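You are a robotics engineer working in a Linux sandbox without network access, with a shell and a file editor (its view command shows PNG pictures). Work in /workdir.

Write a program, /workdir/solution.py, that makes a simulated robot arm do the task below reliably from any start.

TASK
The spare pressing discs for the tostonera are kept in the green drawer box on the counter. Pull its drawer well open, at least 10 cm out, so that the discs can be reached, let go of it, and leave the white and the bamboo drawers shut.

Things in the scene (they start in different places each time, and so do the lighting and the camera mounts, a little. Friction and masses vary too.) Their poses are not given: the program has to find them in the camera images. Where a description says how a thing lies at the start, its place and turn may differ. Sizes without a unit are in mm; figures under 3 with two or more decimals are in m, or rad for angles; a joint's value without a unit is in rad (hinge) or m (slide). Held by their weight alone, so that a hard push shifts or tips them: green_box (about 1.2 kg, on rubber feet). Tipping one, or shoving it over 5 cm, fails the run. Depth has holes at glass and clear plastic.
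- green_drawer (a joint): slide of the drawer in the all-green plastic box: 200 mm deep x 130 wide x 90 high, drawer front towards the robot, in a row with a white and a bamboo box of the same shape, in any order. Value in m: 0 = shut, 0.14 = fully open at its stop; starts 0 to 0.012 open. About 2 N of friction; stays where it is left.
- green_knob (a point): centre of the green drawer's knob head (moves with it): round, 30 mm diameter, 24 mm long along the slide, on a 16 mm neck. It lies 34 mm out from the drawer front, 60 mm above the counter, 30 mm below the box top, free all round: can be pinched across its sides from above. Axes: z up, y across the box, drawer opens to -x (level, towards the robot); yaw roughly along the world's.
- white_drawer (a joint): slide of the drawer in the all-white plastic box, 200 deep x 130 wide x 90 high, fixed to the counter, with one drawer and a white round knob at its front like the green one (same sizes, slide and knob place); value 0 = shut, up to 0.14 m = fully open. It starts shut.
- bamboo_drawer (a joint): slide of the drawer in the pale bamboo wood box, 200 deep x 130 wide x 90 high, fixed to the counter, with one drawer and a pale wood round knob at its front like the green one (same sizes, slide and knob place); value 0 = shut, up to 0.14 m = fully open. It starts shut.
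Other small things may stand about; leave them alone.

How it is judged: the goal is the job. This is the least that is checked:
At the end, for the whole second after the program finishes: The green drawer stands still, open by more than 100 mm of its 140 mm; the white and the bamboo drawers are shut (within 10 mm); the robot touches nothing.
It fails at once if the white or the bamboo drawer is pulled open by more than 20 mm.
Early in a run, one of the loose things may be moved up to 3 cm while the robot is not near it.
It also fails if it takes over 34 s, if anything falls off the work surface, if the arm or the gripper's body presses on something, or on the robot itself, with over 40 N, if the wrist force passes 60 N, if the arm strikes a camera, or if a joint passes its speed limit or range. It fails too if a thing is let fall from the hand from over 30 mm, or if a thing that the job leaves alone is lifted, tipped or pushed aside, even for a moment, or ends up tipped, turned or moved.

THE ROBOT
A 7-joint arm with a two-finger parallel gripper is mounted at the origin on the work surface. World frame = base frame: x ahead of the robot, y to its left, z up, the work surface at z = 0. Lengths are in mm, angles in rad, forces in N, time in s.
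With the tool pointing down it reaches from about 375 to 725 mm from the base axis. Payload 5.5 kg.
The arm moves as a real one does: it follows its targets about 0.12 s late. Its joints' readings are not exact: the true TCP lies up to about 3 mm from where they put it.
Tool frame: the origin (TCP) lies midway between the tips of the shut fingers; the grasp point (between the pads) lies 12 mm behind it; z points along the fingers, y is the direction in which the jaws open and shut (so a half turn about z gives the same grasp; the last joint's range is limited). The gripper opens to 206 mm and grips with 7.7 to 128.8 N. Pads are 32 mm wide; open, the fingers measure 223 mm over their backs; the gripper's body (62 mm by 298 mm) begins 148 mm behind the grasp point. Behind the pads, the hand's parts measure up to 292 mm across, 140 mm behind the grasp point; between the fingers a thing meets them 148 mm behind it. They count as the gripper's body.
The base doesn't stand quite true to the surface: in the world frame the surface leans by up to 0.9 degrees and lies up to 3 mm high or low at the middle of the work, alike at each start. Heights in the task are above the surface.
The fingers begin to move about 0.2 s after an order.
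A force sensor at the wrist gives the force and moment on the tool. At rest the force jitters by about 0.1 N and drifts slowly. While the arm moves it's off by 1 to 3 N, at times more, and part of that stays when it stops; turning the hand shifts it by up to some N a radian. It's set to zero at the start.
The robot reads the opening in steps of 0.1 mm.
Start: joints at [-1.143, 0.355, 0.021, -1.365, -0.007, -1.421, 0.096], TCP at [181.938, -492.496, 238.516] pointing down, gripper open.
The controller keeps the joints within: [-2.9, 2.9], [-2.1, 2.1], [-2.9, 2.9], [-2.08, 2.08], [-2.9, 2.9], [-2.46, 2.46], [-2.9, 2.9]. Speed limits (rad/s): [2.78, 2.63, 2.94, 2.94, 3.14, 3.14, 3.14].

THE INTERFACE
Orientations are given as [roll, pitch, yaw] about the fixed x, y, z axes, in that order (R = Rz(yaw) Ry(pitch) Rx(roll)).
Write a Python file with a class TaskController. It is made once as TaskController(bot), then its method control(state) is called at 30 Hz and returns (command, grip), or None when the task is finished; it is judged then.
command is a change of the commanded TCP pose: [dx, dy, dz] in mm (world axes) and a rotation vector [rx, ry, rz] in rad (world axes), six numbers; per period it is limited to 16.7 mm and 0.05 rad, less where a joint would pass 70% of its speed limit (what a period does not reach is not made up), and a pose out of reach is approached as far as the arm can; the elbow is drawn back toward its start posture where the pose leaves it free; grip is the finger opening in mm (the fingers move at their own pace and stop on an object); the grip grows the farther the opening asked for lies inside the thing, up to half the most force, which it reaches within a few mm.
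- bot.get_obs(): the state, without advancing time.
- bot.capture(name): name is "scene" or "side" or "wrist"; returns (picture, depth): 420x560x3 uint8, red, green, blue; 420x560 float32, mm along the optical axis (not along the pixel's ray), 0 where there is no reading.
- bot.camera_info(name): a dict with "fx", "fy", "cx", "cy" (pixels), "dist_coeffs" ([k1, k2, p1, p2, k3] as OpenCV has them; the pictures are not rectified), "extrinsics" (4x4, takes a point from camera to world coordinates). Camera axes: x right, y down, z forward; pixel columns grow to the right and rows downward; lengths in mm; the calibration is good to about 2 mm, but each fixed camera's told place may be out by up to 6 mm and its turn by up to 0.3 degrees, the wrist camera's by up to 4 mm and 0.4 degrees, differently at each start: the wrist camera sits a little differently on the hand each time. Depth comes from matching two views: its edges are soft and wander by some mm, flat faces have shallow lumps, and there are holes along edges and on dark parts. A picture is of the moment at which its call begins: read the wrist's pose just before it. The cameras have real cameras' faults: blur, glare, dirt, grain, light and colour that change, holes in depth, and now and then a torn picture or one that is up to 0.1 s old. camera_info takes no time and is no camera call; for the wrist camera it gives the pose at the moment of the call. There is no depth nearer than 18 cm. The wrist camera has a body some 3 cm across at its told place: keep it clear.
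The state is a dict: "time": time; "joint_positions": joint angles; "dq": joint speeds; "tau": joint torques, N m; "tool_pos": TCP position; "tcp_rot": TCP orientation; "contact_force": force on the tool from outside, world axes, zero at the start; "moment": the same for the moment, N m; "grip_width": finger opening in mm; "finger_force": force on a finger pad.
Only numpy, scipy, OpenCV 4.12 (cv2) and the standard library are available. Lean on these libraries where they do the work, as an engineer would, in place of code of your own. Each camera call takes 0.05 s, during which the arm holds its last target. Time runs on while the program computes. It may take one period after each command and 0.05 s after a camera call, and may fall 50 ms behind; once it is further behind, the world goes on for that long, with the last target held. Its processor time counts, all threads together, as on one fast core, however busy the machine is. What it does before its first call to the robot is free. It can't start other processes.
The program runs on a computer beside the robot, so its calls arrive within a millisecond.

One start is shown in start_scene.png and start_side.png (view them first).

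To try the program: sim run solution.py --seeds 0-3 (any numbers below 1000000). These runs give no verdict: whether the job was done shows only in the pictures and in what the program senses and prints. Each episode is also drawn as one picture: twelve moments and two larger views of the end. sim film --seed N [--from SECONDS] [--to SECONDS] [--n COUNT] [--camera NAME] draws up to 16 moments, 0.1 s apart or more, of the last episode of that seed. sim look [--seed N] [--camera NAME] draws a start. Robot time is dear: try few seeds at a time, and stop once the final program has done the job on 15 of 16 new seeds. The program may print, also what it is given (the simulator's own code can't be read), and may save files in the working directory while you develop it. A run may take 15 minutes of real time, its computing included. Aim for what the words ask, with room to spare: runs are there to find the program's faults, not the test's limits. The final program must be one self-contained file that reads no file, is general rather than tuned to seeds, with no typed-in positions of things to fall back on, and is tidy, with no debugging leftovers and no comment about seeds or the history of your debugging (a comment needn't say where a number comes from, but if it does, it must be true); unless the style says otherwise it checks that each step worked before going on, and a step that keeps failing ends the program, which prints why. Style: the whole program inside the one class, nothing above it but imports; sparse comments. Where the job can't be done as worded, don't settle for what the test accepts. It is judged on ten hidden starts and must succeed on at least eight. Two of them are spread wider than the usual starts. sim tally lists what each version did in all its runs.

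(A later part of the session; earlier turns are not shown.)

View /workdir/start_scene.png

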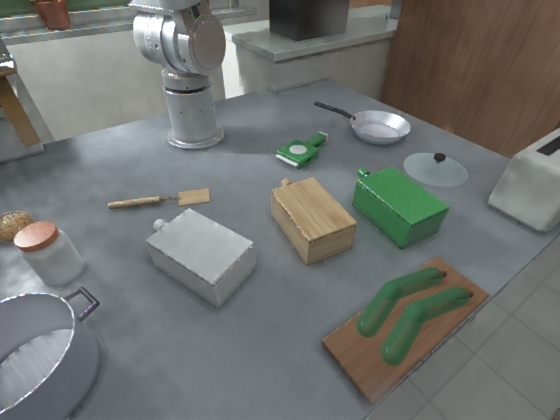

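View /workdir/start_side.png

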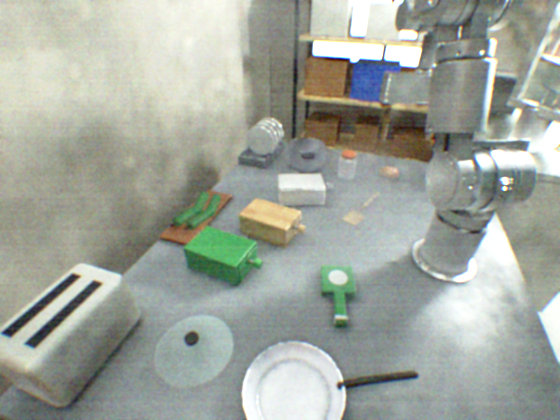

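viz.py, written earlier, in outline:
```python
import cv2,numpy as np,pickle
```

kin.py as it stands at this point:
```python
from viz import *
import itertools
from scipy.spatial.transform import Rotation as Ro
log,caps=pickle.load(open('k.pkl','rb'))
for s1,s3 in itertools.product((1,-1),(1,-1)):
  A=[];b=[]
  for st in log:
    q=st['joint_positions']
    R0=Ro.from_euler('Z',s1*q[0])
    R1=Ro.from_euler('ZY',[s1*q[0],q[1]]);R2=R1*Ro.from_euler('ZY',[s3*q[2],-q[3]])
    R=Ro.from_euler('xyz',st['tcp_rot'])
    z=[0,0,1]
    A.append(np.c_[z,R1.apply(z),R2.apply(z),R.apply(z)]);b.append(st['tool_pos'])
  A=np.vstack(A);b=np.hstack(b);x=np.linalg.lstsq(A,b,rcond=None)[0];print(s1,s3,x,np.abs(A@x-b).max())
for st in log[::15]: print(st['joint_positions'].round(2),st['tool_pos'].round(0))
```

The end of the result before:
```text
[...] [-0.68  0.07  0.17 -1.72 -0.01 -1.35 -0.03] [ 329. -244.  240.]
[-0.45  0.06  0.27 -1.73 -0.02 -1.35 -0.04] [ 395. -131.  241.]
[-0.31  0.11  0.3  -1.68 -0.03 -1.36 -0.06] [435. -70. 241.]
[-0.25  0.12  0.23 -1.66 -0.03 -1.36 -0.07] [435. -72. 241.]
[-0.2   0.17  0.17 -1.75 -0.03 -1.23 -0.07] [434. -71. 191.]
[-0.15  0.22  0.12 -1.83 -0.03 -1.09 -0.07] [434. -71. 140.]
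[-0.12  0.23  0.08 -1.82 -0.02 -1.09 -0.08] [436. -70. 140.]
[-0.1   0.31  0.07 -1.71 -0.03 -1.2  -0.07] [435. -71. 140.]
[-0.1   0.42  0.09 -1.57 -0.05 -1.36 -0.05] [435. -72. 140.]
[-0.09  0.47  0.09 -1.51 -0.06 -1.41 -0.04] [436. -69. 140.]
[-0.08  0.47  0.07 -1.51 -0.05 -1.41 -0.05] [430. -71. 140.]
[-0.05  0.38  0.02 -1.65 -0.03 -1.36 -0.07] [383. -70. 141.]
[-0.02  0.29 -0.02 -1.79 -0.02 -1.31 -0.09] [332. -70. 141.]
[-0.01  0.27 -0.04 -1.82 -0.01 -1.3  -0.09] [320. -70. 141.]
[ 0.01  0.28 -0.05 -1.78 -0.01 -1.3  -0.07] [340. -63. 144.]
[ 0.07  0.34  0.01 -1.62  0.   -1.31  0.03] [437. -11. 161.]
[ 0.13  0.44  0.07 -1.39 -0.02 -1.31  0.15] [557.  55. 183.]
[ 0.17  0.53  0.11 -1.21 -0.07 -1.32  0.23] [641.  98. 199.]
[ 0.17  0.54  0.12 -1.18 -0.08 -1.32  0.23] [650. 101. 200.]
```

```bash
cd /workdir; cat > kin.py <<'E'
from viz import *
from scipy.spatial.transform import Rotation as Ro
log,caps=pickle.load(open('k.pkl','rb'))
A=[];b=[]
for st in log:
    q=st['joint_positions']
    R1=Ro.from_euler('ZYZ',q[:3]);R2=R1*Ro.from_euler('Y',-q[3])
    R=Ro.from_euler('xyz',st['tcp_rot'])
    z=[0,0,1];x=[1,0,0]
    A.append(np.c_[z,R1.apply(z),R2.apply(z),R.apply(z),R1.apply(x),R2.apply(x)]);b.append(st['tool_pos'])
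A=np.vstack(A);b=np.hstack(b);x=np.linalg.lstsq(A,b,rcond=None)[0];print(x,np.abs(A@x-b).max())
d1,L1,L2,Lt,a1,a2=x
for q4 in (2.08,2.0,1.9,.6,.4,.2):
    v=np.array([a1,0,L1])+Ro.from_euler('Y',q4).apply([a2,0,L2]);D=np.linalg.norm(v)
    print(q4,D,[round(np.sqrt(D*D-(z+Lt-d1)**2)) for z in (48,140,240)])
E
python kin.py
```

```text
[ 349.60278095  495.31768543  337.39834268  654.74311437   -2.8269105
 -128.97685626] 52.17355065073217
2.08 567.8231887035807 [445, 353, 159]
2.0 592.342730693976 [476, 391, 232]
1.9 621.7968540893739 [512, 434, 299]
0.6 850.4986564090833 [774, 725, 653]
0.4 856.3637868926627 [780, 732, 660]
0.2 853.8828773398394 [777, 729, 657]
```

```bash
cd /workdir; cat > kin.py <<'E'
from viz import *
from scipy.spatial.transform import Rotation as Ro
log,caps=pickle.load(open('k.pkl','rb'))
A=[];b=[]
for st in log:
    q=st['joint_positions']
    R1=Ro.from_euler('ZYZ',q[:3]);R2=R1*Ro.from_euler('Y',-q[3])
    R=Ro.from_euler('xyz',st['tcp_rot'])
    z=[0,0,1];x=[1,0,0];y=[0,1,0]
    A.append(np.c_[z,R1.apply(z),R2.apply(z),R.apply(z),R1.apply(x),R2.apply(x),R1.apply(y),Ro.from_euler('Z',q[0]).apply(y)]);b.append(st['tool_pos'])
A=np.vstack(A);b=np.hstack(b)
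for cols in ([0,1,2,3,6],[0,1,2,3,4,5,6],list(range(8))):
    x=np.zeros(8);x[cols]=np.linalg.lstsq(A[:,cols],b,rcond=None)[0];print(x.round(1),np.abs(A@x-b).max())
    d1,L1,L2,Lt,a1,a2,y1,y0=x
    for q4 in (2.08,2.0,1.9,.6,.4,.2):
        v=np.array([a1,y1+y0,L1])+Ro.from_euler('Y',q4).apply([a2,0,L2]);D=np.linalg.norm(v)
        print(q4,D,[round(np.sqrt(max(0,D*D-(z+Lt-d1)**2))) for z in (48,140,240)])
E
python kin.py
```

```text
[387.4 437.7 383.9 498.7   0.    0.  -47.8   0. ] 13.13718412520717
2.08 421.2374545545418 [390, 338, 232]
2.0 448.79595086717336 [420, 372, 279]
1.9 482.3157410257849 [455, 412, 331]
0.6 786.5735664614913 [770, 745, 704]
0.4 806.766792170882 [791, 767, 726]
0.2 818.9659854295782 [803, 779, 740]
[395.1 434.7 376.5 485.4  13.4  17.8 -48.3   0. ] 11.121084235643877
2.08 411.19351404469796 [387, 341, 245]
2.0 438.48998584638247 [416, 373, 288]
1.9 471.71858003562386 [451, 412, 337]
0.6 775.3390255247024 [763, 740, 701]
0.4 795.9119196178782 [784, 762, 724]
0.2 808.6071913334055 [797, 775, 738]
[ 331.7  458.5  369.2  469.1   -4.3   -2.8 -147.4  100.8] 2.297005351333951
2.08 427.98195061878914 [386, 326, 202]
2.0 455.3003684248029 [416, 361, 255]
1.9 488.58372355816726 [452, 402, 310]
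0.6 792.3354126499531 [770, 742, 697]
0.4 812.5900028470018 [791, 764, 720]
0.2 824.8557585195869 [804, 777, 733]
```

```bash
cd /workdir; cat > solution.py <<'E'
import cv2
import numpy as np
from scipy.spatial.transform import Rotation
from scipy.stats import theilslopes


class TaskController:
    """Finds the green box, pinches its knob from above and pulls the drawer out."""

    RATE = 30.0
    BOX_LENGTH, BOX_WIDTH, BOX_HEIGHT = 200.0, 130.0, 90.0
    KNOB_OUT, KNOB_HEIGHT, KNOB_DIAMETER, KNOB_LENGTH = 34.0, 60.0, 30.0, 24.0
    GOAL_OPENING, ENOUGH_OPENING = 127.0, 110.0

    PAD_WIDTH, TIP_PAST_KNOB = 32.0, 14.0
    JAWS_CLEAR, JAWS_PINCH = 66.0, 28.0
    HAND_LENGTH = 470.0  # wrist centre to finger tips
    MAX_TILT = 0.42
    VIEW_HEIGHT, HOVER_HEIGHT = 220.0, 120.0
    BUMP_FORCE, PULL_FORCE = 8.0, 14.0
    ATTEMPTS, LAST_ATTEMPT_START = 3, 20.0

    class StepFailed(Exception):
        pass

    def __init__(self, bot):
        self.bot = bot
        self.state = bot.get_obs()
        self.grip = self.state["grip_width"]
        self.rays = {}
        self.wrist_offset = np.zeros(3)
        self.steps = self.run()

    def control(self, state):
        self.state = state
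        try:
            return next(self.steps), self.grip
        except StopIteration:
            return None
        except self.StepFailed as error:
            print(f"Giving up: {error}")
            return None

    # Sequence

    def run(self):
        self.wrist_offset = yield from self.retry(self.calibrate_wrist)
        box = yield from self.retry(self.find_box)
        self.grip = self.JAWS_CLEAR
        box = yield from self.inspect(box)
        reason = "out of time"
        for _ in range(self.ATTEMPTS):
            if self.state["time"] > self.LAST_ATTEMPT_START:
                break
            try:
                box = yield from self.line_up(box)
                yield from self.grasp(box)
                yield from self.pull(box)
                reason = "the drawer did not follow the hand"
            except self.StepFailed as error:
                reason = str(error)
                print(f"Attempt failed: {reason}")
            yield from self.let_go(box)
            box = yield from self.inspect(box)
            if box["opening"] >= self.ENOUGH_OPENING:
                print(f"The green drawer is open by {box['opening']:.0f} mm")
                return
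        raise self.StepFailed(f"the drawer is open by only {box['opening']:.0f} mm ({reason})")

    def retry(self, measure, *args):
        for tries_left in reversed(range(5)):
            try:
                return measure(*args)
            except self.StepFailed:
                if not tries_left:
                    raise
            yield from self.wait(0.1)

    def inspect(self, box):
        """Measures the box from high above, with both its front edge and the knob in view."""
        drawn_out = max(box["opening"], np.dot(box["front"] - self.position(), box["axes"][:, 0])
                        - self.KNOB_OUT) if box["measured"] else 0.0
        point = self.box_point(box, self.KNOB_OUT + drawn_out / 2, self.VIEW_HEIGHT)
        tilt = self.reachable_tilt(box, [point], 340.0, 690.0)
        yield from self.move(point, self.hand_rotation(box, tilt), speed=350.0, swing=True)
        return (yield from self.retry(self.measure_box, box))

    def line_up(self, box):
        """Hovers just over the knob until a fresh look agrees with where the hand is."""
        for _ in range(3):
            point, rotation = self.grasp_pose(box)
            lift = box["axes"][:, 2] * (self.HOVER_HEIGHT - self.KNOB_HEIGHT + self.TIP_PAST_KNOB)
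            yield from self.move(point + lift, rotation, speed=150.0)
            box = yield from self.retry(self.measure_box, box)
            if np.linalg.norm(self.grasp_pose(box)[0] - point) < 6.0:
                return box
        raise self.StepFailed("the knob's place is different at each look")

    def grasp(self, box):
        point, rotation = self.grasp_pose(box)
        yield from self.move(point, rotation, speed=70.0, max_force=self.BUMP_FORCE)
        yield from self.move(point, rotation, speed=20.0, max_force=self.BUMP_FORCE)
        across = box["axes"][:, 1]
        rest_force = self.force()
        while self.grip > self.JAWS_PINCH:
            step = 2.0 if self.grip > self.KNOB_DIAMETER + 10.0 else 0.5
            self.grip = max(self.grip - step, self.JAWS_PINCH)
            yield self.give_way(rest_force, [across], 1.0)
        for _ in range(15):
            yield self.give_way(rest_force, [across], 1.0)
        self.check_hold()

    def pull(self, box):
        inward, across, up = box["axes"].T
        stroke = self.GOAL_OPENING - box["opening"]
        start, rest_force = self.position(), self.force()
        for share in np.diff(self.profile(max(stroke / 55.0, 0.6))):
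            self.check_hold()
            if np.linalg.norm(self.force() - rest_force) > self.PULL_FORCE:
                raise self.StepFailed("the drawer resists the pull")
            command = self.give_way(rest_force, [across, up], 2.5)
            command[:3] -= inward * stroke * share
            yield command
        yield from self.wait(0.3)
        if np.dot(start - self.position(), inward) < stroke - 8.0:
            raise self.StepFailed("the arm could not complete the pull")

    def let_go(self, box):
        self.grip = self.JAWS_CLEAR
        for _ in range(60):
            if self.state["grip_width"] > self.JAWS_CLEAR - 8.0:
                break
            yield np.zeros(6)
        else:
            raise self.StepFailed("the fingers do not open")
        up = box["axes"][:, 2]
        height = np.dot(self.position() - box["front"], up)
        yield from self.move(self.position() + up * max(self.HOVER_HEIGHT - height, 0.0),
                             self.rotation(), speed=120.0)

    def check_hold(self):
        width = self.state["grip_width"]
        if abs(width - self.KNOB_DIAMETER) > 3.0 or self.state["finger_force"] < 3.0:
            raise self.StepFailed(f"the knob is not held (jaws at {width:.1f} mm)")

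    # Poses: a box has "front" (on the counter, mid front edge) and "axes" (inward, left, up)

    def box_point(self, box, out, height):
        return box["front"] + box["axes"] @ [-out, 0.0, height]

    def hand_rotation(self, box, tilt):
        return Rotation.from_matrix(box["axes"]) * Rotation.from_euler("xy", [np.pi, tilt])

    def reachable_tilt(self, box, points, nearest, farthest):
        """The least lean along the slide that keeps the wrist within reach at all the points."""
        tilts = np.linspace(-self.MAX_TILT, self.MAX_TILT, 85)
        shifts = self.HAND_LENGTH * np.outer(np.sin(tilts), box["axes"][:2, 0])
        radii = np.linalg.norm(np.array(points)[:, None, :2] + shifts, axis=2)
        excess = np.maximum(np.maximum(nearest - radii, radii - farthest), 0.0).max(axis=0)
        return tilts[np.argmin(excess + np.abs(tilts))]

    def grasp_pose(self, box):
        path = [self.box_point(box, self.KNOB_OUT + opening, self.KNOB_HEIGHT)
                for opening in (box["opening"], self.GOAL_OPENING)]
        tilt = self.reachable_tilt(box, path, 420.0, 710.0)
        rotation = self.hand_rotation(box, tilt)
        # Fingers that lean over the box are set further out, to clear its top edge.
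        setback = 2.0 + 10.0 * max(tilt, 0.0)
        point = path[0] - setback * box["axes"][:, 0] + rotation.apply([0.0, 0.0, self.TIP_PAST_KNOB])
        return point, rotation

    # Motion

    def position(self):
        return np.array(self.state["tool_pos"])

    def rotation(self):
        return Rotation.from_euler("xyz", self.state["tcp_rot"])

    def force(self):
        return np.array(self.state["contact_force"])

    def profile(self, seconds):
        t = np.linspace(0.0, 1.0, int(seconds * self.RATE) + 1)
        return t * t * (3.0 - 2.0 * t)

    def wait(self, seconds):
        for _ in range(round(seconds * self.RATE)):
            yield np.zeros(6)

    def give_way(self, rest_force, directions, deadband):
        command = np.zeros(6)
        for direction in directions:
            push = np.dot(self.force() - rest_force, direction)
            speed = np.clip(0.8 * (push - np.clip(push, -deadband, deadband)), -4.0, 4.0)
            command[:3] += direction * speed / self.RATE
        return command

    def move(self, point, rotation, speed, swing=False, max_force=25.0):
        """Moves in a line, or in an arc about the base, and comes to rest."""
        start, rest_force = self.position(), self.force()
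        turn = (rotation * self.rotation().inv()).as_rotvec()
        shares = self.profile(max(np.linalg.norm(point - start) / speed, np.linalg.norm(turn) / 0.7, 0.2))
        path = start + np.outer(shares, point - start)
        if swing:
            first, last = complex(*start[:2]), complex(*point[:2])
            arc = first * (last / first) ** shares
            path[:, 0], path[:, 1] = arc.real, arc.imag
        commands = np.hstack([np.diff(path, axis=0), np.outer(np.diff(shares), turn)])
        for command in np.vstack([commands, np.zeros((11, 6))]):
            if np.linalg.norm(self.force() - rest_force) > max_force:
                raise self.StepFailed("the hand ran into something")
            yield command
        miss = np.linalg.norm(self.position() - point)
        if miss > 10.0:
            raise self.StepFailed(f"the arm stopped {miss:.0f} mm from its target")

    # Vision

    def cloud(self, camera):
        """World points of one picture, and which of them are green."""
        self.state = self.bot.get_obs()
        info = self.bot.camera_info(camera)
        picture, depth = self.bot.capture(camera)
        if camera not in self.rays:
            matrix = np.array([[info["fx"], 0, info["cx"]], [0, info["fy"], info["cy"]], [0, 0, 1]])
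            pixels = np.dstack(np.indices(depth.shape)[::-1]).reshape(-1, 1, 2).astype(np.float32)
            flat = cv2.undistortPoints(pixels, matrix, np.array(info["dist_coeffs"]))
            self.rays[camera] = cv2.convertPointsToHomogeneous(flat).reshape(*depth.shape, 3)
        valid = depth > 0
        pose = np.array(info["extrinsics"])
        points = (self.rays[camera][valid] * depth[valid, None]) @ pose[:3, :3].T + pose[:3, 3]
        if camera == "wrist":
            points -= self.rotation().apply(self.wrist_offset)
        hsv = cv2.cvtColor(cv2.GaussianBlur(picture, (5, 5), 0), cv2.COLOR_RGB2HSV)
        return points, cv2.inRange(hsv, (42, 60, 20), (88, 255, 255))[valid] > 0

    def calibrate_wrist(self):
        """How far the wrist camera misplaces the open pads, in the tool frame."""
        points, _ = self.cloud("wrist")
        x, y, z = ((points - self.position()) @ self.rotation().as_matrix()).T
        half = self.state["grip_width"] / 2
        faces, edges = [], []
        for side in (-1, 1):
            pad = (np.abs(y - side * half) < 15.0) & (np.abs(x) < 30.0) & (z > -40.0) & (z < -12.0)
            if pad.sum() < 100:
                raise self.StepFailed("the wrist camera does not see the pads")
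            faces.append(np.median(y[pad & (np.abs(x) < 10.0)]))
            edges.append(np.percentile(x[pad], 98))
        if not abs(faces[1] - faces[0] - 2 * half) < 6.0:
            raise self.StepFailed("the pads are not seen where they should be")
        return np.array([np.mean(edges) - self.PAD_WIDTH / 2, np.mean(faces), 0.0])

    def survey(self, camera):
        """Points ahead of the robot with z above the counter, their greenness, the counter's plane."""
        points, green = self.cloud(camera)
        ahead = (points[:, 0] > 150.0) & (points[:, 0] < 1050.0) & (np.abs(points[:, 1]) < 650.0)
        points, green = points[ahead], green[ahead]
        design = np.column_stack([points[:, :2], np.ones(len(points))])
        plane = np.zeros(3)
        for band in (25.0, 10.0, 5.0, 3.0):
            flat = np.abs(points[::7, 2] - design[::7] @ plane) < band
            if flat.sum() < 200:
                raise self.StepFailed(f"the {camera} camera does not see the counter")
            plane = np.linalg.lstsq(design[::7][flat], points[::7, 2][flat], rcond=None)[0]
        points[:, 2] -= design @ plane
        return points, green, plane

    def match_top(self, points, green, yaws):
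        """Mid front edge and yaw of the box-sized rectangle that best covers green at box height."""
        cell = 5.0
        corner = points[:, :2].min(axis=0)
        cols, rows = ((points[:, :2] - corner) / cell).astype(int).T
        top = np.abs(points[:, 2] - self.BOX_HEIGHT) < 9.0
        grid = np.zeros((rows.max() + 1, cols.max() + 1), np.float32)
        for chosen, worth in ((points[:, 2] < 70.0, -1.0), (top, 0.2), (top & green, 1.0)):
            grid[rows[chosen], cols[chosen]] = worth
        dy, dx = np.mgrid[-24:25, -24:25] * cell
        best = (-np.inf,)
        for yaw in yaws:
            c, s = np.cos(yaw), np.sin(yaw)
            inside = np.minimum(self.BOX_LENGTH / 2 - np.abs(c * dx + s * dy),
                                self.BOX_WIDTH / 2 - np.abs(c * dy - s * dx))
            kernel = np.clip(inside / cell + 0.5, 0.0, 1.0).astype(np.float32)
            scores = cv2.filter2D(grid, -1, kernel / kernel.sum(), borderType=cv2.BORDER_CONSTANT)
            _, score, _, place = cv2.minMaxLoc(scores)
            best = max(best, (score, place, yaw))
        score, place, yaw = best
        if score < 0.25:
            raise self.StepFailed("no green box in view")
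        centre = corner + (np.array(place) + 0.5) * cell
        return centre - self.BOX_LENGTH / 2 * np.array([np.cos(yaw), np.sin(yaw)]), yaw

    def make_box(self, front, yaw, plane, opening, measured):
        up = np.array([-plane[0], -plane[1], 1.0])
        left = np.cross(up, [np.cos(yaw), np.sin(yaw), 0.0])
        axes = np.column_stack([np.cross(left, up), left, up])
        return {"front": np.append(front, plane @ [*front, 1.0]), "yaw": yaw, "opening": opening,
                "axes": axes / np.linalg.norm(axes, axis=0), "measured": measured}

    def find_box(self):
        points, green, planes = zip(self.survey("scene"), self.survey("side"))
        front, yaw = self.match_top(np.vstack(points), np.hstack(green), np.radians(np.arange(-75, 76, 3)))
        return self.make_box(front, yaw, planes[0], 0.0, False)

    def measure_box(self, guess):
        """Refines the box's pose from the edges of its top, and the opening from the knob."""
        points, green, plane = self.survey("wrist")
        front, yaw = self.match_top(points, green, guess["yaw"] + np.radians(np.arange(-20, 21, 2)))
        height = points[:, 2]
        level = np.median(height[green & (np.abs(height - self.BOX_HEIGHT) < 9.0)])
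        top = points[np.abs(height - level) < 4.5, :2]

        def frame(angle):
            return np.array([[np.cos(angle), -np.sin(angle)], [np.sin(angle), np.cos(angle)]])

        u, v = ((top - front) @ frame(yaw)).T
        middles = []
        for station in np.arange(15.0, self.BOX_LENGTH - 10.0, 6.0):
            strip = v[(np.abs(u - station) < 3.0) & (np.abs(v) < self.BOX_WIDTH / 2 + 12.0)]
            if len(strip) > 50:
                right, left = np.percentile(strip, [0.5, 99.5])
                if abs(left - right - self.BOX_WIDTH) < 7.0:
                    middles.append((station, (left + right) / 2))
        if len(middles) < 7:
            raise self.StepFailed("the sides of the green box are not clear")
        stations, middles = np.transpose(middles)
        slope, shift = theilslopes(middles, stations, method="joint")[:2]
        front, yaw = front + frame(yaw) @ [0.0, shift], yaw + np.arctan(slope)

        u, v = ((top - front) @ frame(yaw)).T
        edge = u[(np.abs(v) < self.BOX_WIDTH / 2 - 8.0) & (np.abs(u) < 30.0)]
        if len(edge) < 200:
            raise self.StepFailed("the front of the green box is not clear")
        front = front + frame(yaw) @ [np.percentile(edge, 2), 0.0]

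        u, v = ((points[:, :2] - front) @ frame(yaw)).T
        crown = level - self.BOX_HEIGHT + self.KNOB_HEIGHT + self.KNOB_DIAMETER / 2
        knob = (np.abs(height - crown) < 5.0) & (np.abs(v) < 18.0) & (u < -15.0) & (u > -200.0)
        counts = np.bincount((-u[knob] / 2.0).astype(int))
        solid = np.flatnonzero(counts >= 10)
        if len(solid):
            knob &= np.abs(u + 2.0 * solid[-1] + 1.0 - self.KNOB_LENGTH / 2) < self.KNOB_LENGTH / 2 + 3.0
        if not len(solid) or knob.sum() < 120 or abs(np.median(v[knob])) > 5.0:
            raise self.StepFailed("the green knob is not clear")
        opening = -np.mean(np.percentile(u[knob], [5, 95])) - self.KNOB_OUT
        return self.make_box(front, yaw, plane, opening, True)
E
cat > off.py <<'E'
import pickle,numpy as np,time
from solution import TaskController as T
np.set_printoptions(precision=2,suppress=True)
class B:
    def __init__(s,d): s.d=d
    def get_obs(s): return s.d['st']
    def camera_info(s,n): return s.d[n][0]
    def capture(s,n): return s.d[n][1:]
for i in range(8):
    c=T(B(pickle.load(open(f'data/p{i}.pkl','rb'))));t=time.process_time()
    o=c.calibrate_wrist();b=c.find_box();print(i,o,b['front'],np.degrees(b['yaw']),time.process_time()-t)
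    p,g,pl=c.survey('scene');m=(p[:,0]<900)&(p[:,1]<-300)&(p[:,2]<400)&(p[:,0]>300);print('  tallest right',np.percentile(p[m,2],99.9))
    if i==2: b2,o2=b,o
log,caps=pickle.load(open('k.pkl','rb'))
for st,info,img,dep in caps[:4]:
    c=T(B({'st':st,'wrist':(info,img,dep)}));c.wrist_offset=o2;t=time.process_time()
    try:
        b=c.measure_box(b2);print(b['front'],np.degrees(b['yaw']),b['opening'],b['axes'][:,2]*57,c.grasp_pose(b)[0],c.grasp_pose(b)[1].as_euler('xyz'),time.process_time()-t)
    except T.StepFailed as e: print(e)
E
python off.py
```

```text
0 [-2.35  2.06  0.  ] [ 508.63 -203.03    9.14] -33.0 2.4688081139999998
  tallest right 124.31814683874725
1 [-0.1   1.11  0.  ] [602.4  258.67  -1.03] -18.0 2.563470122
  tallest right 132.6436857146925
2 [-3.05  1.67  0.  ] [472.64 -62.61  -0.65] 3.0000000000000004 2.2797471179999995
  tallest right 132.17412428751794
3 [-1.48 -1.66  0.  ] [587.51 282.78   4.41] 0.0 2.4890744709999986
  tallest right 131.0692474251806
4 [1.28 1.7  0.  ] [636.15 -66.77   2.4 ] -24.000000000000004 3.0978189390000015
  tallest right 131.95700846563074
5 [3.07 2.24 0.  ] [584.69 228.35   3.3 ] -12.000000000000002 2.663383800000002
  tallest right 132.86732472595475
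6 [-0.14  2.55  0.  ] [ 632.64 -287.26   -2.33] -3.0000000000000004 1.946967248
  tallest right 133.09194513249452
7 [-0.2   0.04  0.  ] [ 555.9  -222.43    2.77] -29.999999999999996 1.896110299
  tallest right 131.63088766920112
[472.82 -70.24   1.59] 3.4353897257037267 8.582138094014127 [-0.36  0.42 57.  ] [422.78 -72.88  47.64] [3.13 0.21 0.06] 0.6635572220000014
[472.11 -69.61   1.52] 3.55320520117776 6.504870438066106 [-0.33  0.43 57.  ] [423.94 -72.24  47.63] [3.13 0.22 0.06] 0.5737608109999996
[472.86 -69.9    1.71] 3.454273690275837 7.216808421562284 [-0.32  0.5  57.  ] [424.22 -72.42  47.8 ] [3.13 0.21 0.06] 0.5814899150000024
no green box in view
```

```bash
cd /workdir; python - <<'E'
s=open('solution.py').read()
s=s.replace('''    def inspect(self, box):''','''    def inspect(self, box, expected_opening):''')
s=s.replace('''        drawn_out = max(box["opening"], np.dot(box["front"] - self.position(), box["axes"][:, 0])
                        - self.KNOB_OUT) if box["measured"] else 0.0
''','').replace("drawn_out / 2","expected_opening / 2")
s=s.replace('''        box = yield from self.inspect(box)
        reason''','''        box = yield from self.inspect(box, 0.0)
        reason''').replace("self.inspect(box)\n","self.inspect(box, self.GOAL_OPENING)\n")
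s=s.replace(", opening, measured):",", opening):").replace(', "measured": measured','').replace("0.0, False)","0.0)").replace("opening, True)","opening)")
s=s.replace('''        self.bot = bot
''','''        cv2.setNumThreads(1)
        self.bot = bot
''')
open('solution.py','w').write(s)
E
cat > dbg_tail.py <<'E'

import pickle, os
np.set_printoptions(precision=1,suppress=True,linewidth=200)
_T=TaskController
class TaskController(_T):
    def __init__(s,bot):
        s.phase='start'; s.log=[]; s.caps=[]; s.first=True
        class W:
            def get_obs(w): return bot.get_obs()
            def camera_info(w,n): return bot.camera_info(n)
            def capture(w,n):
                st=bot.get_obs(); i=bot.camera_info(n); r=bot.capture(n); s.caps.append((n,st,i)+tuple(r)); return r
        super().__init__(W())
    def control(s,st):
        s.log.append((s.phase,st)); r=super().control(st)
        if r is None:
            os.makedirs('runs',exist_ok=True); k=len(os.listdir('runs'))
            pickle.dump((s.log,s.caps),open(f'runs/r{k}.pkl','wb'))
            for ph in ('grasp','pull','let_go'):
                L=[x for p,x in s.log if p==ph]
                if L:
                    F=np.array([x['contact_force'] for x in L]); F=(F-F[0])@s.ax
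                    print(ph,'t %.1f'%L[0]['time'],'Fmin',F.min(0),'Fmax',F.max(0),'end',F[-1],'w %.1f ff %.1f'%(L[-1]['grip_width'],L[-1]['finger_force']))
            Q=np.array([x['joint_positions'] for p,x in s.log]); print('file',k,'|q|max',np.abs(Q).max(0).round(2).tolist(),'q4 least',Q[:,3].max().round(2))
        return r
    def find_box(s):
        b=super().find_box(); print('coarse',b['front'],'%.1f'%np.degrees(b['yaw']),'off',s.wrist_offset); return b
    def measure_box(s,g):
        try: b=super().measure_box(g)
        except s.StepFailed as e: print('  look failed',e); raise
        s.ax=b['axes']; print('t %.1f'%s.state['time'],b['front'],'yaw %.1f open %.1f tilt %.2f'%(np.degrees(b['yaw']),b['opening'],s.grasp_pose(b)[1].as_euler('xyz')[1])); return b
    def grasp(s,b): s.phase='grasp'; yield from super().grasp(b)
    def pull(s,b): s.phase='pull'; yield from super().pull(b)
    def let_go(s,b): s.phase='let_go'; yield from super().let_go(b); s.phase='x'
E
cat solution.py dbg_tail.py > dbg.py; sim run dbg.py --seeds 0-3
```

```text
seed 0: ran (3.51 s, 0.49 s of it while the program computed)
  peaks (forces smoothed over 0.04 s; joint_speed as a share of its limit): {'wrist_N': 3.93, 'joint_speed': 0.27}
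  printed:
    coarse [ 508.6 -203.     9.2] -33.0 off [-2.1  1.9  0. ]
    Giving up: the arm stopped 16 mm from its target
    file 0 |q|max [1.14, 0.36, 0.26, 1.5, 0.06, 1.42, 0.34] q4 least -1.37
seed 1: ran (4.81 s, 0.56 s of it while the program computed)
  peaks (forces smoothed over 0.04 s; joint_speed as a share of its limit): {'wrist_N': 3.1, 'joint_speed': 0.27}
  printed:
    coarse [587.6 282.4   4.2] 3.0 off [-1.4 -1.8  0. ]
    Giving up: the arm stopped 64 mm from its target
    file 2 |q|max [1.14, 0.38, 0.44, 1.37, 0.16, 1.43, 0.57] q4 least -1.33
seed 2: ran (20.5 s, 0.5 s of it while the program computed)
  peaks (forces smoothed over 0.04 s; joint_speed as a share of its limit): {'wrist_N': 22.46, 'joint_speed': 0.66}
  printed:
    coarse [472.6 -62.6  -0.6] 3.0 off [-2.6  1.5  0. ]
    t 2.7 [472.1 -71.    1.6] yaw 3.7 open 7.7 tilt 0.21
    t 3.8 [472.6 -69.8   1.7] yaw 3.2 open 7.3 tilt 0.21
    Attempt failed: the drawer resists the pull
    t 9.9 [472.4 -70.7   1.5] yaw 3.8 open 17.0 tilt 0.21
    t 11.0 [472.2 -69.7   1.7] yaw 3.5 open 17.0 tilt 0.23
    t 19.1 [473.  -70.9   1.5] yaw 3.7 open 127.5 tilt 0.22
    The green drawer is open by 128 mm
    grasp t 3.9 Fmin [-2.2 -2.6 -3.2] Fmax [1.4 0.4 2. ] end [ 1.4 -1.4 -3.2] w 29.3 ff 53.1
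    pull t 7.6 Fmin [ 0.  -1.  -9.1] Fmax [ 5.7  2.9 15.2] end [ 3.9  1.5 -7.9] w 29.3 ff 53.1
    let_go t 7.9 Fmin [ -3.2  -2.8 -28.5] Fmax [0.6 0.6 0.9] end [ -1.5  -1.5 -21.8] w 66.0 ff 0.0
    file 3 |q|max [1.14, 0.54, 0.31, 1.99, 0.1, 1.42, 0.15] q4 least -1.37
seed 3: ran (4.68 s, 0.43 s of it while the program computed)
  peaks (forces smoothed over 0.04 s; joint_speed as a share of its limit): {'wrist_N': 3.02, 'joint_speed': 0.27}
  printed:
    coarse [602.4 258.4  -0.9] -18.0 off [-0.   1.2  0. ]
    Giving up: the arm stopped 61 mm from its target
    file 1 |q|max [1.14, 0.42, 0.4, 1.37, 0.16, 1.43, 0.9] q4 least -1.31
seed 0 drawn, picture: /workdir/pics/film_13_0.png
seed 1 drawn, picture: /workdir/pics/film_13_1.png
seed 2 drawn, picture: /workdir/pics/film_13_2.png
seed 3 drawn, picture: /workdir/pics/film_13_3.png
4 run
```

```bash
cd /workdir; cat > tr.py <<'E'
import pickle,sys,numpy as np
np.set_printoptions(precision=1,suppress=True,linewidth=200,floatmode='fixed')
log,caps=pickle.load(open(f'runs/r{sys.argv[1]}.pkl','rb'))
for p,s in log[::int(sys.argv[4])]:
    if float(sys.argv[2])<s['time']<float(sys.argv[3]): print(p,'%.2f'%s['time'],s['tool_pos'],s['tcp_rot'][1].round(4),s['contact_force'],'%.1f %.1f'%(s['grip_width'],s['finger_force']),s['joint_positions'].round(3).tolist())
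E
python tr.py 3 5.4 8.9 2; python tr.py 3 13.8 18.3 2
```

View /workdir/pics/film_13_2.png

```text
grasp 5.41 [423.2 -71.3  48.1] 0.2155 [-1.0  1.5  0.1] 66.0 0.0 [-0.09, 0.514, 0.086, -1.716, -0.071, -1.129, -0.029]
grasp 5.47 [424.9 -71.8  48.1] 0.2133 [ 0.1  0.8 -0.2] 66.0 0.0 [-0.088, 0.515, 0.083, -1.713, -0.07, -1.128, -0.03]
grasp 5.54 [425.9 -72.1  48.0] 0.2119 [-0.4  0.9 -0.1] 66.0 0.0 [-0.086, 0.517, 0.08, -1.711, -0.069, -1.128, -0.032]
grasp 5.61 [426.3 -72.2  48.0] 0.2117 [-0.1  0.9 -0.2] 66.0 0.0 [-0.084, 0.518, 0.077, -1.709, -0.068, -1.128, -0.033]
grasp 5.67 [426.2 -72.2  47.9] 0.2118 [-0.4  1.0 -0.1] 66.0 0.0 [-0.082, 0.518, 0.074, -1.709, -0.067, -1.128, -0.034]
grasp 5.74 [426.0 -72.1  47.9] 0.2119 [-0.3  1.1 -0.0] 66.0 0.0 [-0.08, 0.519, 0.071, -1.708, -0.065, -1.128, -0.036]
grasp 5.81 [426.0 -72.1  47.9] 0.2119 [-0.4  1.0  0.0] 66.0 0.0 [-0.078, 0.519, 0.069, -1.707, -0.064, -1.128, -0.037]
grasp 5.88 [426.1 -72.1  48.0] 0.2117 [-0.3  1.0  0.1] 66.0 0.0 [-0.076, 0.52, 0.066, -1.706, -0.063, -1.128, -0.038]
grasp 5.94 [426.2 -72.1  48.0] 0.2115 [-0.5  1.2  0.1] 66.0 0.0 [-0.075, 0.52, 0.064, -1.705, -0.062, -1.128, -0.039]
grasp 6.01 [426.3 -72.1  48.0] 0.2113 [-0.4  1.1  0.2] 66.0 0.0 [-0.073, 0.521, 0.061, -1.705, -0.06, -1.128, -0.041]
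grasp 6.08 [426.3 -72.1  48.0] 0.2113 [-0.2  1.0  0.2] 63.5 0.0 [-0.071, 0.522, 0.059, -1.704, -0.059, -1.128, -0.042]
grasp 6.14 [426.4 -72.1  48.0] 0.2113 [-0.4  1.1  0.0] 59.8 0.0 [-0.07, 0.522, 0.056, -1.703, -0.058, -1.128, -0.043]
grasp 6.21 [426.3 -72.1  48.0] 0.2113 [-0.3  1.0  0.0] 56.0 0.0 [-0.068, 0.523, 0.054, -1.702, -0.057, -1.128, -0.044]
grasp 6.28 [426.4 -72.1  48.0] 0.2112 [-0.3  1.1 -0.1] 51.9 0.0 [-0.066, 0.523, 0.052, -1.702, -0.056, -1.128, -0.045]
grasp 6.34 [426.4 -72.1  48.0] 0.2112 [-0.2  1.0  0.0] 47.9 0.0 [-0.065, 0.524, 0.05, -1.701, -0.055, -1.128, -0.046]
grasp 6.41 [426.4 -72.1  48.0] 0.2111 [-0.3  0.9 -0.1] 44.0 0.0 [-0.063, 0.524, 0.048, -1.7, -0.054, -1.128, -0.047]
grasp 6.47 [426.5 -72.1  48.0] 0.211 [-0.3  1.0  0.0] 40.7 0.0 [-0.062, 0.525, 0.046, -1.7, -0.053, -1.128, -0.048]
grasp 6.54 [426.5 -72.1  48.0] 0.211 [-0.2  1.0 -0.0] 39.1 0.0 [-0.06, 0.525, 0.044, -1.699, -0.052, -1.128, -0.049]
grasp 6.61 [426.5 -72.1  48.0] 0.211 [-0.3  0.9 -0.2] 38.1 0.0 [-0.059, 0.526, 0.042, -1.699, -0.051, -1.128, -0.05]
grasp 6.67 [426.5 -72.1  48.0] 0.2109 [-0.3  1.1 -0.1] 37.0 0.0 [-0.058, 0.526, 0.04, -1.698, -0.05, -1.128, -0.051]
grasp 6.74 [426.5 -72.1  47.9] 0.2109 [-0.3  1.0  0.1] 36.0 0.0 [-0.056, 0.527, 0.038, -1.697, -0.049, -1.128, -0.052]
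grasp 6.81 [426.6 -72.1  47.9] 0.2108 [-0.2  0.8  0.0] 35.0 0.0 [-0.055, 0.527, 0.036, -1.697, -0.048, -1.128, -0.053]
grasp 6.88 [426.6 -72.1  47.9] 0.2108 [-0.3  0.9  0.1] 34.0 0.0 [-0.054, 0.528, 0.034, -1.696, -0.047, -1.128, -0.054]
grasp 6.94 [426.6 -72.1  47.9] 0.2107 [-0.2  1.1  0.0] 32.9 0.0 [-0.053, 0.528, 0.033, -1.696, -0.046, -1.128, -0.054]
grasp 7.01 [426.6 -72.1  47.9] 0.2107 [-0.1  1.1  0.0] 32.0 0.0 [-0.052, 0.529, 0.031, -1.695, -0.045, -1.128, -0.055]
grasp 7.08 [426.6 -72.1  47.9] 0.2106 [-0.1  1.1 -0.0] 31.0 0.0 [-0.05, 0.529, 0.029, -1.695, -0.045, -1.128, -0.056]
grasp 7.14 [426.7 -72.4  48.0] 0.2107 [ 0.2 -1.4 -0.6] 30.0 1.3 [-0.049, 0.529, 0.028, -1.694, -0.044, -1.128, -0.057]
grasp 7.21 [426.7 -72.4  47.9] 0.2106 [ 0.0 -1.3 -0.5] 29.4 34.6 [-0.048, 0.53, 0.026, -1.694, -0.043, -1.128, -0.058]
grasp 7.28 [426.7 -72.4  47.9] 0.2106 [-0.7 -0.8  0.4] 29.3 52.8 [-0.047, 0.53, 0.024, -1.693, -0.043, -1.128, -0.059]
grasp 7.34 [426.7 -72.4  47.9] 0.2106 [-1.3 -0.6  0.7] 29.3 53.4 [-0.046, 0.531, 0.023, -1.693, -0.042, -1.128, -0.059]
grasp 7.41 [426.7 -72.4  47.9] 0.2106 [-1.7 -0.5  1.5] 29.3 53.4 [-0.045, 0.531, 0.021, -1.692, -0.041, -1.128, -0.06]
grasp 7.47 [426.7 -72.4  47.9] 0.2105 [-2.1 -0.7  1.9] 29.3 53.4 [-0.044, 0.531, 0.02, -1.692, -0.04, -1.128, -0.061]
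grasp 7.54 [426.7 -72.4  47.9] 0.2105 [-2.4 -0.5  2.3] 29.3 53.4 [-0.044, 0.532, 0.019, -1.692, -0.04, -1.128, -0.061]
pull 7.61 [426.7 -72.4  47.9] 0.2105 [-0.5 -0.5  1.4] 29.3 53.4 [-0.043, 0.532, 0.017, -1.691, -0.039, -1.128, -0.062]
pull 7.67 [426.7 -72.4  48.0] 0.2105 [ 1.6 -1.2 -1.2] 29.3 53.4 [-0.042, 0.532, 0.016, -1.691, -0.038, -1.128, -0.063]
pull 7.74 [426.5 -72.2  48.0] 0.2105 [ 1.9  0.2 -4.4] 29.3 53.3 [-0.041, 0.532, 0.015, -1.691, -0.037, -1.128, -0.064]
pull 7.81 [426.1 -72.1  48.0] 0.2107 [ 2.7  0.8 -6.1] 29.3 53.3 [-0.039, 0.532, 0.013, -1.691, -0.036, -1.128, -0.065]
pull 7.88 [423.9 -72.2  47.7] 0.2134 [ 2.7  2.8 17.8] 29.3 53.1 [-0.038, 0.532, 0.01, -1.694, -0.035, -1.128, -0.066]
let_go 7.94 [420.2 -72.5  47.2] 0.2172 [ 1.2  3.3 22.2] 29.3 53.2 [-0.036, 0.531, 0.007, -1.7, -0.034, -1.127, -0.068]
let_go 8.01 [417.4 -72.6  47.0] 0.2192 [ 0.7  3.5 22.8] 29.3 53.3 [-0.035, 0.529, 0.004, -1.706, -0.033, -1.125, -0.069]
let_go 8.07 [416.3 -72.7  47.1] 0.2199 [ 0.5  3.7 22.4] 29.3 53.3 [-0.034, 0.528, 0.003, -1.708, -0.032, -1.125, -0.07]
let_go 8.14 [416.5 -72.6  47.0] 0.219 [-0.2  1.5 -0.1] 37.9 0.0 [-0.033, 0.528, 0.002, -1.708, -0.031, -1.124, -0.07]
let_go 8.21 [416.9 -72.5  46.9] 0.2179 [-0.0  1.2 -0.0] 52.9 0.0 [-0.032, 0.528, 0.001, -1.708, -0.031, -1.123, -0.071]
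let_go 8.28 [417.4 -72.6  46.8] 0.2166 [-0.2  0.9 -0.2] 62.8 0.0 [-0.032, 0.528, 0.0, -1.708, -0.03, -1.122, -0.071]
let_go 8.34 [417.5 -72.7  46.9] 0.2161 [-0.5  1.1 -0.7] 65.3 0.0 [-0.031, 0.527, -0.001, -1.708, -0.03, -1.121, -0.072]
let_go 8.41 [417.8 -72.7  48.0] 0.2143 [ 2.2  0.9 -1.8] 65.9 0.0 [-0.03, 0.525, -0.002, -1.708, -0.029, -1.122, -0.072]
let_go 8.47 [415.2 -72.5  53.1] 0.2182 [ 0.3  0.3 -2.3] 66.0 0.0 [-0.03, 0.518, -0.003, -1.705, -0.029, -1.136, -0.073]
let_go 8.54 [413.4 -72.4  62.6] 0.2211 [-0.6  1.1 -2.1] 66.0 0.0 [-0.029, 0.505, -0.003, -1.696, -0.028, -1.16, -0.074]
let_go 8.61 [414.7 -72.4  74.7] 0.2183 [ 0.0  0.6 -1.6] 66.0 0.0 [-0.029, 0.489, -0.003, -1.682, -0.028, -1.187, -0.075]
let_go 8.68 [416.5 -72.4  87.6] 0.2145 [0.3 1.6 0.0] 66.0 0.0 [-0.029, 0.473, -0.003, -1.665, -0.028, -1.216, -0.075]
let_go 8.74 [417.8 -72.5 100.1] 0.2114 [ 1.0  1.0 -0.2] 66.0 0.0 [-0.029, 0.459, -0.003, -1.649, -0.027, -1.244, -0.076]
let_go 8.81 [418.7 -72.5 110.7] 0.209 [0.2 0.3 1.5] 66.0 0.0 [-0.029, 0.446, -0.003, -1.634, -0.027, -1.269, -0.076]
let_go 8.88 [419.5 -72.6 118.4] 0.2071 [0.2 0.9 1.5] 66.0 0.0 [-0.029, 0.438, -0.003, -1.623, -0.027, -1.286, -0.077]
grasp 13.84 [414.0 -72.4  48.0] 0.2241 [-0.2  0.8 -0.3] 37.5 0.0 [-0.006, 0.536, -0.035, -1.697, -0.013, -1.131, -0.092]
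grasp 13.91 [414.0 -72.4  48.0] 0.224 [-0.3  0.8 -0.3] 36.5 0.0 [-0.006, 0.536, -0.035, -1.697, -0.013, -1.131, -0.092]
grasp 13.97 [414.0 -72.4  48.1] 0.224 [-0.2  0.7 -0.4] 35.4 0.0 [-0.006, 0.536, -0.036, -1.697, -0.013, -1.131, -0.092]
grasp 14.04 [414.0 -72.4  48.1] 0.2239 [-0.2  0.9 -0.4] 34.5 0.0 [-0.005, 0.536, -0.036, -1.697, -0.013, -1.131, -0.092]
grasp 14.11 [414.0 -72.4  48.1] 0.2239 [ 0.0  0.9 -0.3] 33.5 0.0 [-0.005, 0.536, -0.036, -1.697, -0.013, -1.131, -0.092]
grasp 14.18 [414.0 -72.4  48.1] 0.2239 [-0.2  0.9 -0.3] 32.5 0.0 [-0.005, 0.536, -0.036, -1.697, -0.013, -1.131, -0.092]
grasp 14.24 [414.0 -72.4  48.1] 0.2238 [-0.2  0.9 -0.3] 31.5 0.0 [-0.005, 0.536, -0.036, -1.697, -0.013, -1.131, -0.092]
grasp 14.31 [414.1 -72.5  48.1] 0.2238 [ 0.1 -1.0 -0.6] 30.4 1.0 [-0.005, 0.536, -0.036, -1.697, -0.013, -1.131, -0.092]
grasp 14.38 [414.1 -72.6  48.2] 0.2237 [ 0.5 -0.0 -2.0] 29.7 17.2 [-0.005, 0.536, -0.036, -1.697, -0.013, -1.131, -0.092]
grasp 14.44 [414.1 -72.6  48.2] 0.2237 [ 0.3  0.6 -2.6] 29.3 50.0 [-0.005, 0.536, -0.037, -1.697, -0.013, -1.131, -0.093]
grasp 14.51 [414.1 -72.6  48.2] 0.2237 [ 0.1  0.6 -2.8] 29.3 53.0 [-0.005, 0.536, -0.037, -1.697, -0.013, -1.131, -0.093]
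grasp 14.57 [414.1 -72.6  48.2] 0.2237 [ 0.2  0.4 -2.7] 29.3 53.1 [-0.005, 0.536, -0.037, -1.697, -0.013, -1.131, -0.093]
grasp 14.64 [414.1 -72.6  48.2] 0.2237 [ 0.2  0.7 -2.7] 29.3 53.1 [-0.005, 0.536, -0.037, -1.697, -0.013, -1.131, -0.093]
grasp 14.71 [414.1 -72.6  48.2] 0.2237 [ 0.4 -0.7 -2.5] 29.3 53.2 [-0.005, 0.536, -0.037, -1.697, -0.013, -1.131, -0.093]
pull 14.78 [414.1 -72.6  48.2] 0.2236 [ 1.2 -0.3 -3.9] 29.3 53.1 [-0.005, 0.536, -0.037, -1.697, -0.012, -1.131, -0.093]
pull 14.84 [414.1 -72.6  48.2] 0.2236 [ 0.4 -0.2 -5.9] 29.3 53.1 [-0.005, 0.536, -0.037, -1.697, -0.012, -1.131, -0.093]
pull 14.91 [414.1 -72.5  48.2] 0.2235 [-2.1 -0.4 -4.9] 29.3 53.1 [-0.004, 0.536, -0.038, -1.697, -0.012, -1.131, -0.093]
pull 14.97 [414.3 -72.5  48.2] 0.2226 [-1.8  0.8 -3.5] 29.3 53.0 [-0.004, 0.536, -0.038, -1.697, -0.011, -1.13, -0.094]
pull 15.04 [414.3 -72.5  48.1] 0.2206 [2.7 2.2 0.2] 29.3 53.0 [-0.003, 0.535, -0.039, -1.699, -0.011, -1.127, -0.094]
pull 15.11 [412.8 -72.6  48.1] 0.2193 [2.5 2.3 0.8] 29.3 53.1 [-0.002, 0.531, -0.041, -1.705, -0.01, -1.123, -0.095]
pull 15.18 [409.0 -72.8  48.1] 0.2204 [ 2.3  1.7 -1.5] 29.3 53.1 [-0.001, 0.526, -0.043, -1.715, -0.01, -1.119, -0.097]
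pull 15.24 [404.3 -73.1  48.1] 0.2222 [ 2.2  1.6 -1.1] 29.3 53.1 [0.0, 0.521, -0.046, -1.726, -0.009, -1.115, -0.098]
pull 15.31 [399.5 -73.4  48.0] 0.2235 [ 2.2  1.7 -1.1] 29.3 53.1 [0.001, 0.515, -0.049, -1.738, -0.008, -1.111, -0.1]
pull 15.38 [395.1 -73.7  48.0] 0.2238 [ 2.3  2.0 -2.0] 29.3 53.1 [0.003, 0.508, -0.052, -1.75, -0.007, -1.105, -0.102]
pull 15.44 [390.7 -73.9  48.0] 0.2238 [ 2.7  1.5 -2.9] 29.3 53.1 [0.005, 0.502, -0.055, -1.763, -0.006, -1.099, -0.104]
pull 15.51 [386.0 -74.2  48.0] 0.2237 [ 2.1  1.9 -3.6] 29.3 53.1 [0.007, 0.495, -0.059, -1.776, -0.005, -1.093, -0.106]
pull 15.57 [381.0 -74.5  47.9] 0.2239 [ 2.1  1.6 -3.8] 29.3 53.1 [0.009, 0.488, -0.063, -1.79, -0.004, -1.087, -0.109]
pull 15.64 [375.7 -74.9  47.9] 0.224 [ 2.6  1.3 -4.1] 29.3 53.1 [0.011, 0.48, -0.066, -1.804, -0.002, -1.08, -0.111]
pull 15.71 [370.3 -75.2  47.8] 0.2242 [ 2.7  1.3 -4.6] 29.3 53.1 [0.013, 0.472, -0.071, -1.818, -0.001, -1.074, -0.113]
pull 15.78 [364.8 -75.5  47.8] 0.2243 [ 2.7  1.8 -5.3] 29.3 53.1 [0.015, 0.464, -0.075, -1.833, -0.0, -1.067, -0.116]
pull 15.84 [359.3 -75.8  47.8] 0.2243 [ 2.3  1.7 -5.7] 29.3 53.1 [0.018, 0.456, -0.079, -1.848, 0.001, -1.06, -0.118]
pull 15.91 [353.8 -76.2  47.8] 0.2243 [ 2.7  2.0 -6.5] 29.3 53.1 [0.02, 0.448, -0.083, -1.863, 0.002, -1.054, -0.121]
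pull 15.97 [348.4 -76.6  47.7] 0.2243 [ 2.9  1.2 -6.5] 29.3 53.1 [0.022, 0.44, -0.087, -1.877, 0.003, -1.047, -0.123]
pull 16.04 [343.0 -76.9  47.7] 0.2243 [ 2.3  1.2 -6.2] 29.3 53.1 [0.024, 0.433, -0.091, -1.891, 0.003, -1.041, -0.126]
pull 16.11 [337.9 -77.2  47.6] 0.2243 [ 1.6  1.5 -6.5] 29.3 53.1 [0.027, 0.425, -0.096, -1.905, 0.004, -1.035, -0.128]
pull 16.18 [332.8 -77.5  47.6] 0.2244 [ 2.2  1.6 -5.9] 29.3 53.1 [0.029, 0.418, -0.099, -1.918, 0.005, -1.029, -0.13]
pull 16.24 [328.1 -77.8  47.5] 0.2244 [ 2.7  1.3 -5.3] 29.3 53.1 [0.031, 0.411, -0.103, -1.93, 0.006, -1.024, -0.132]
pull 16.31 [323.6 -78.1  47.5] 0.2244 [ 2.3  2.1 -4.4] 29.3 53.1 [0.033, 0.405, -0.107, -1.941, 0.006, -1.019, -0.134]
pull 16.38 [319.5 -78.3  47.4] 0.2244 [ 2.3  1.6 -5.0] 29.3 53.1 [0.035, 0.399, -0.111, -1.952, 0.007, -1.014, -0.136]
pull 16.44 [315.7 -78.6  47.4] 0.2243 [ 2.2  2.2 -5.5] 29.3 53.1 [0.038, 0.394, -0.115, -1.961, 0.008, -1.01, -0.138]
pull 16.51 [312.4 -78.8  47.4] 0.2243 [ 2.3  1.6 -5.2] 29.3 53.1 [0.04, 0.39, -0.118, -1.969, 0.008, -1.007, -0.14]
pull 16.57 [309.6 -79.0  47.4] 0.2244 [ 1.7  1.9 -5.3] 29.3 53.1 [0.042, 0.386, -0.122, -1.976, 0.009, -1.004, -0.142]
pull 16.64 [307.3 -79.1  47.3] 0.2244 [ 1.7  1.7 -5.7] 29.3 53.1 [0.044, 0.383, -0.125, -1.981, 0.01, -1.001, -0.143]
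pull 16.71 [305.6 -79.2  47.3] 0.2244 [ 1.6  1.7 -5.7] 29.3 53.1 [0.046, 0.381, -0.127, -1.985, 0.01, -0.999, -0.145]
pull 16.77 [304.5 -79.3  47.3] 0.2244 [ 1.4  1.5 -5.6] 29.3 53.1 [0.047, 0.38, -0.129, -1.988, 0.011, -0.998, -0.145]
pull 16.84 [304.1 -79.3  47.3] 0.2244 [ 1.4  1.5 -5.1] 29.3 53.1 [0.048, 0.379, -0.13, -1.989, 0.011, -0.998, -0.146]
pull 16.91 [304.1 -79.3  47.3] 0.2243 [ 1.6  1.3 -5.0] 29.3 53.1 [0.048, 0.379, -0.13, -1.989, 0.011, -0.998, -0.146]
pull 16.98 [304.1 -79.3  47.3] 0.2243 [ 1.5  1.2 -5.1] 29.3 53.1 [0.048, 0.379, -0.13, -1.989, 0.011, -0.998, -0.146]
pull 17.04 [304.1 -79.3  47.3] 0.2242 [ 1.6  1.2 -5.4] 29.3 53.1 [0.048, 0.379, -0.131, -1.989, 0.011, -0.997, -0.147]
let_go 17.11 [304.1 -79.3  47.3] 0.2241 [ 1.8  1.4 -5.6] 29.3 53.1 [0.049, 0.379, -0.131, -1.989, 0.012, -0.997, -0.147]
let_go 17.18 [304.1 -79.3  47.3] 0.224 [ 1.8  1.3 -6.0] 29.3 53.1 [0.049, 0.379, -0.131, -1.989, 0.012, -0.997, -0.147]
let_go 17.24 [304.0 -79.3  47.3] 0.224 [ 1.8  1.3 -6.6] 29.3 53.1 [0.049, 0.379, -0.132, -1.989, 0.012, -0.997, -0.147]
let_go 17.31 [303.9 -79.4  47.4] 0.224 [-0.2  0.8 -0.3] 37.9 0.0 [0.049, 0.379, -0.132, -1.989, 0.012, -0.997, -0.147]
let_go 17.38 [303.9 -79.5  47.4] 0.224 [-0.2  1.0 -0.2] 52.9 0.0 [0.05, 0.379, -0.133, -1.989, 0.012, -0.997, -0.147]
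let_go 17.44 [303.9 -79.6  47.4] 0.224 [-0.3  0.6 -0.6] 62.8 0.0 [0.05, 0.379, -0.133, -1.989, 0.012, -0.997, -0.147]
let_go 17.51 [303.9 -79.6  47.5] 0.224 [-0.1  0.7 -0.7] 65.3 0.0 [0.05, 0.379, -0.133, -1.989, 0.012, -0.997, -0.147]
let_go 17.57 [303.3 -79.4  48.4] 0.2247 [ 1.3  0.7 -2.6] 65.9 0.0 [0.051, 0.378, -0.134, -1.988, 0.012, -1.0, -0.147]
let_go 17.64 [300.3 -78.7  53.6] 0.2307 [-1.5  0.8 -2.1] 66.0 0.0 [0.052, 0.37, -0.135, -1.983, 0.012, -1.019, -0.147]
let_go 17.71 [299.6 -77.9  62.6] 0.2323 [-0.7  0.1 -2.0] 66.0 0.0 [0.054, 0.355, -0.136, -1.973, 0.012, -1.047, -0.147]
let_go 17.77 [300.9 -76.9  74.0] 0.2291 [-0.5  0.5 -1.3] 66.0 0.0 [0.056, 0.336, -0.137, -1.957, 0.012, -1.078, -0.146]
let_go 17.84 [302.5 -76.2  86.5] 0.2254 [0.2 1.4 0.3] 66.0 0.0 [0.058, 0.316, -0.139, -1.941, 0.011, -1.111, -0.144]
let_go 17.91 [303.8 -76.2  98.6] 0.2223 [-0.3  0.4  1.0] 66.0 0.0 [0.059, 0.298, -0.139, -1.924, 0.009, -1.143, -0.142]
let_go 17.98 [304.9 -76.1 109.0] 0.2196 [-0.8  1.1  1.5] 66.0 0.0 [0.061, 0.282, -0.14, -1.909, 0.007, -1.17, -0.141]
let_go 18.04 [305.9 -76.1 116.4] 0.2173 [-0.3  0.6  2.0] 66.0 0.0 [0.061, 0.272, -0.14, -1.898, 0.005, -1.19, -0.14]
let_go 18.11 [306.3 -76.8 120.1] 0.2165 [0.3 1.3 1.6] 66.0 0.0 [0.062, 0.267, -0.14, -1.892, 0.003, -1.199, -0.139]
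let_go 18.18 [305.6 -77.4 120.8] 0.2185 [-0.0  0.7  0.1] 66.0 0.0 [0.062, 0.266, -0.14, -1.891, 0.002, -1.202, -0.139]
let_go 18.24 [305.0 -77.7 121.0] 0.2198 [0.3 1.5 0.2] 66.0 0.0 [0.062, 0.266, -0.14, -1.891, 0.001, -1.203, -0.138]
```

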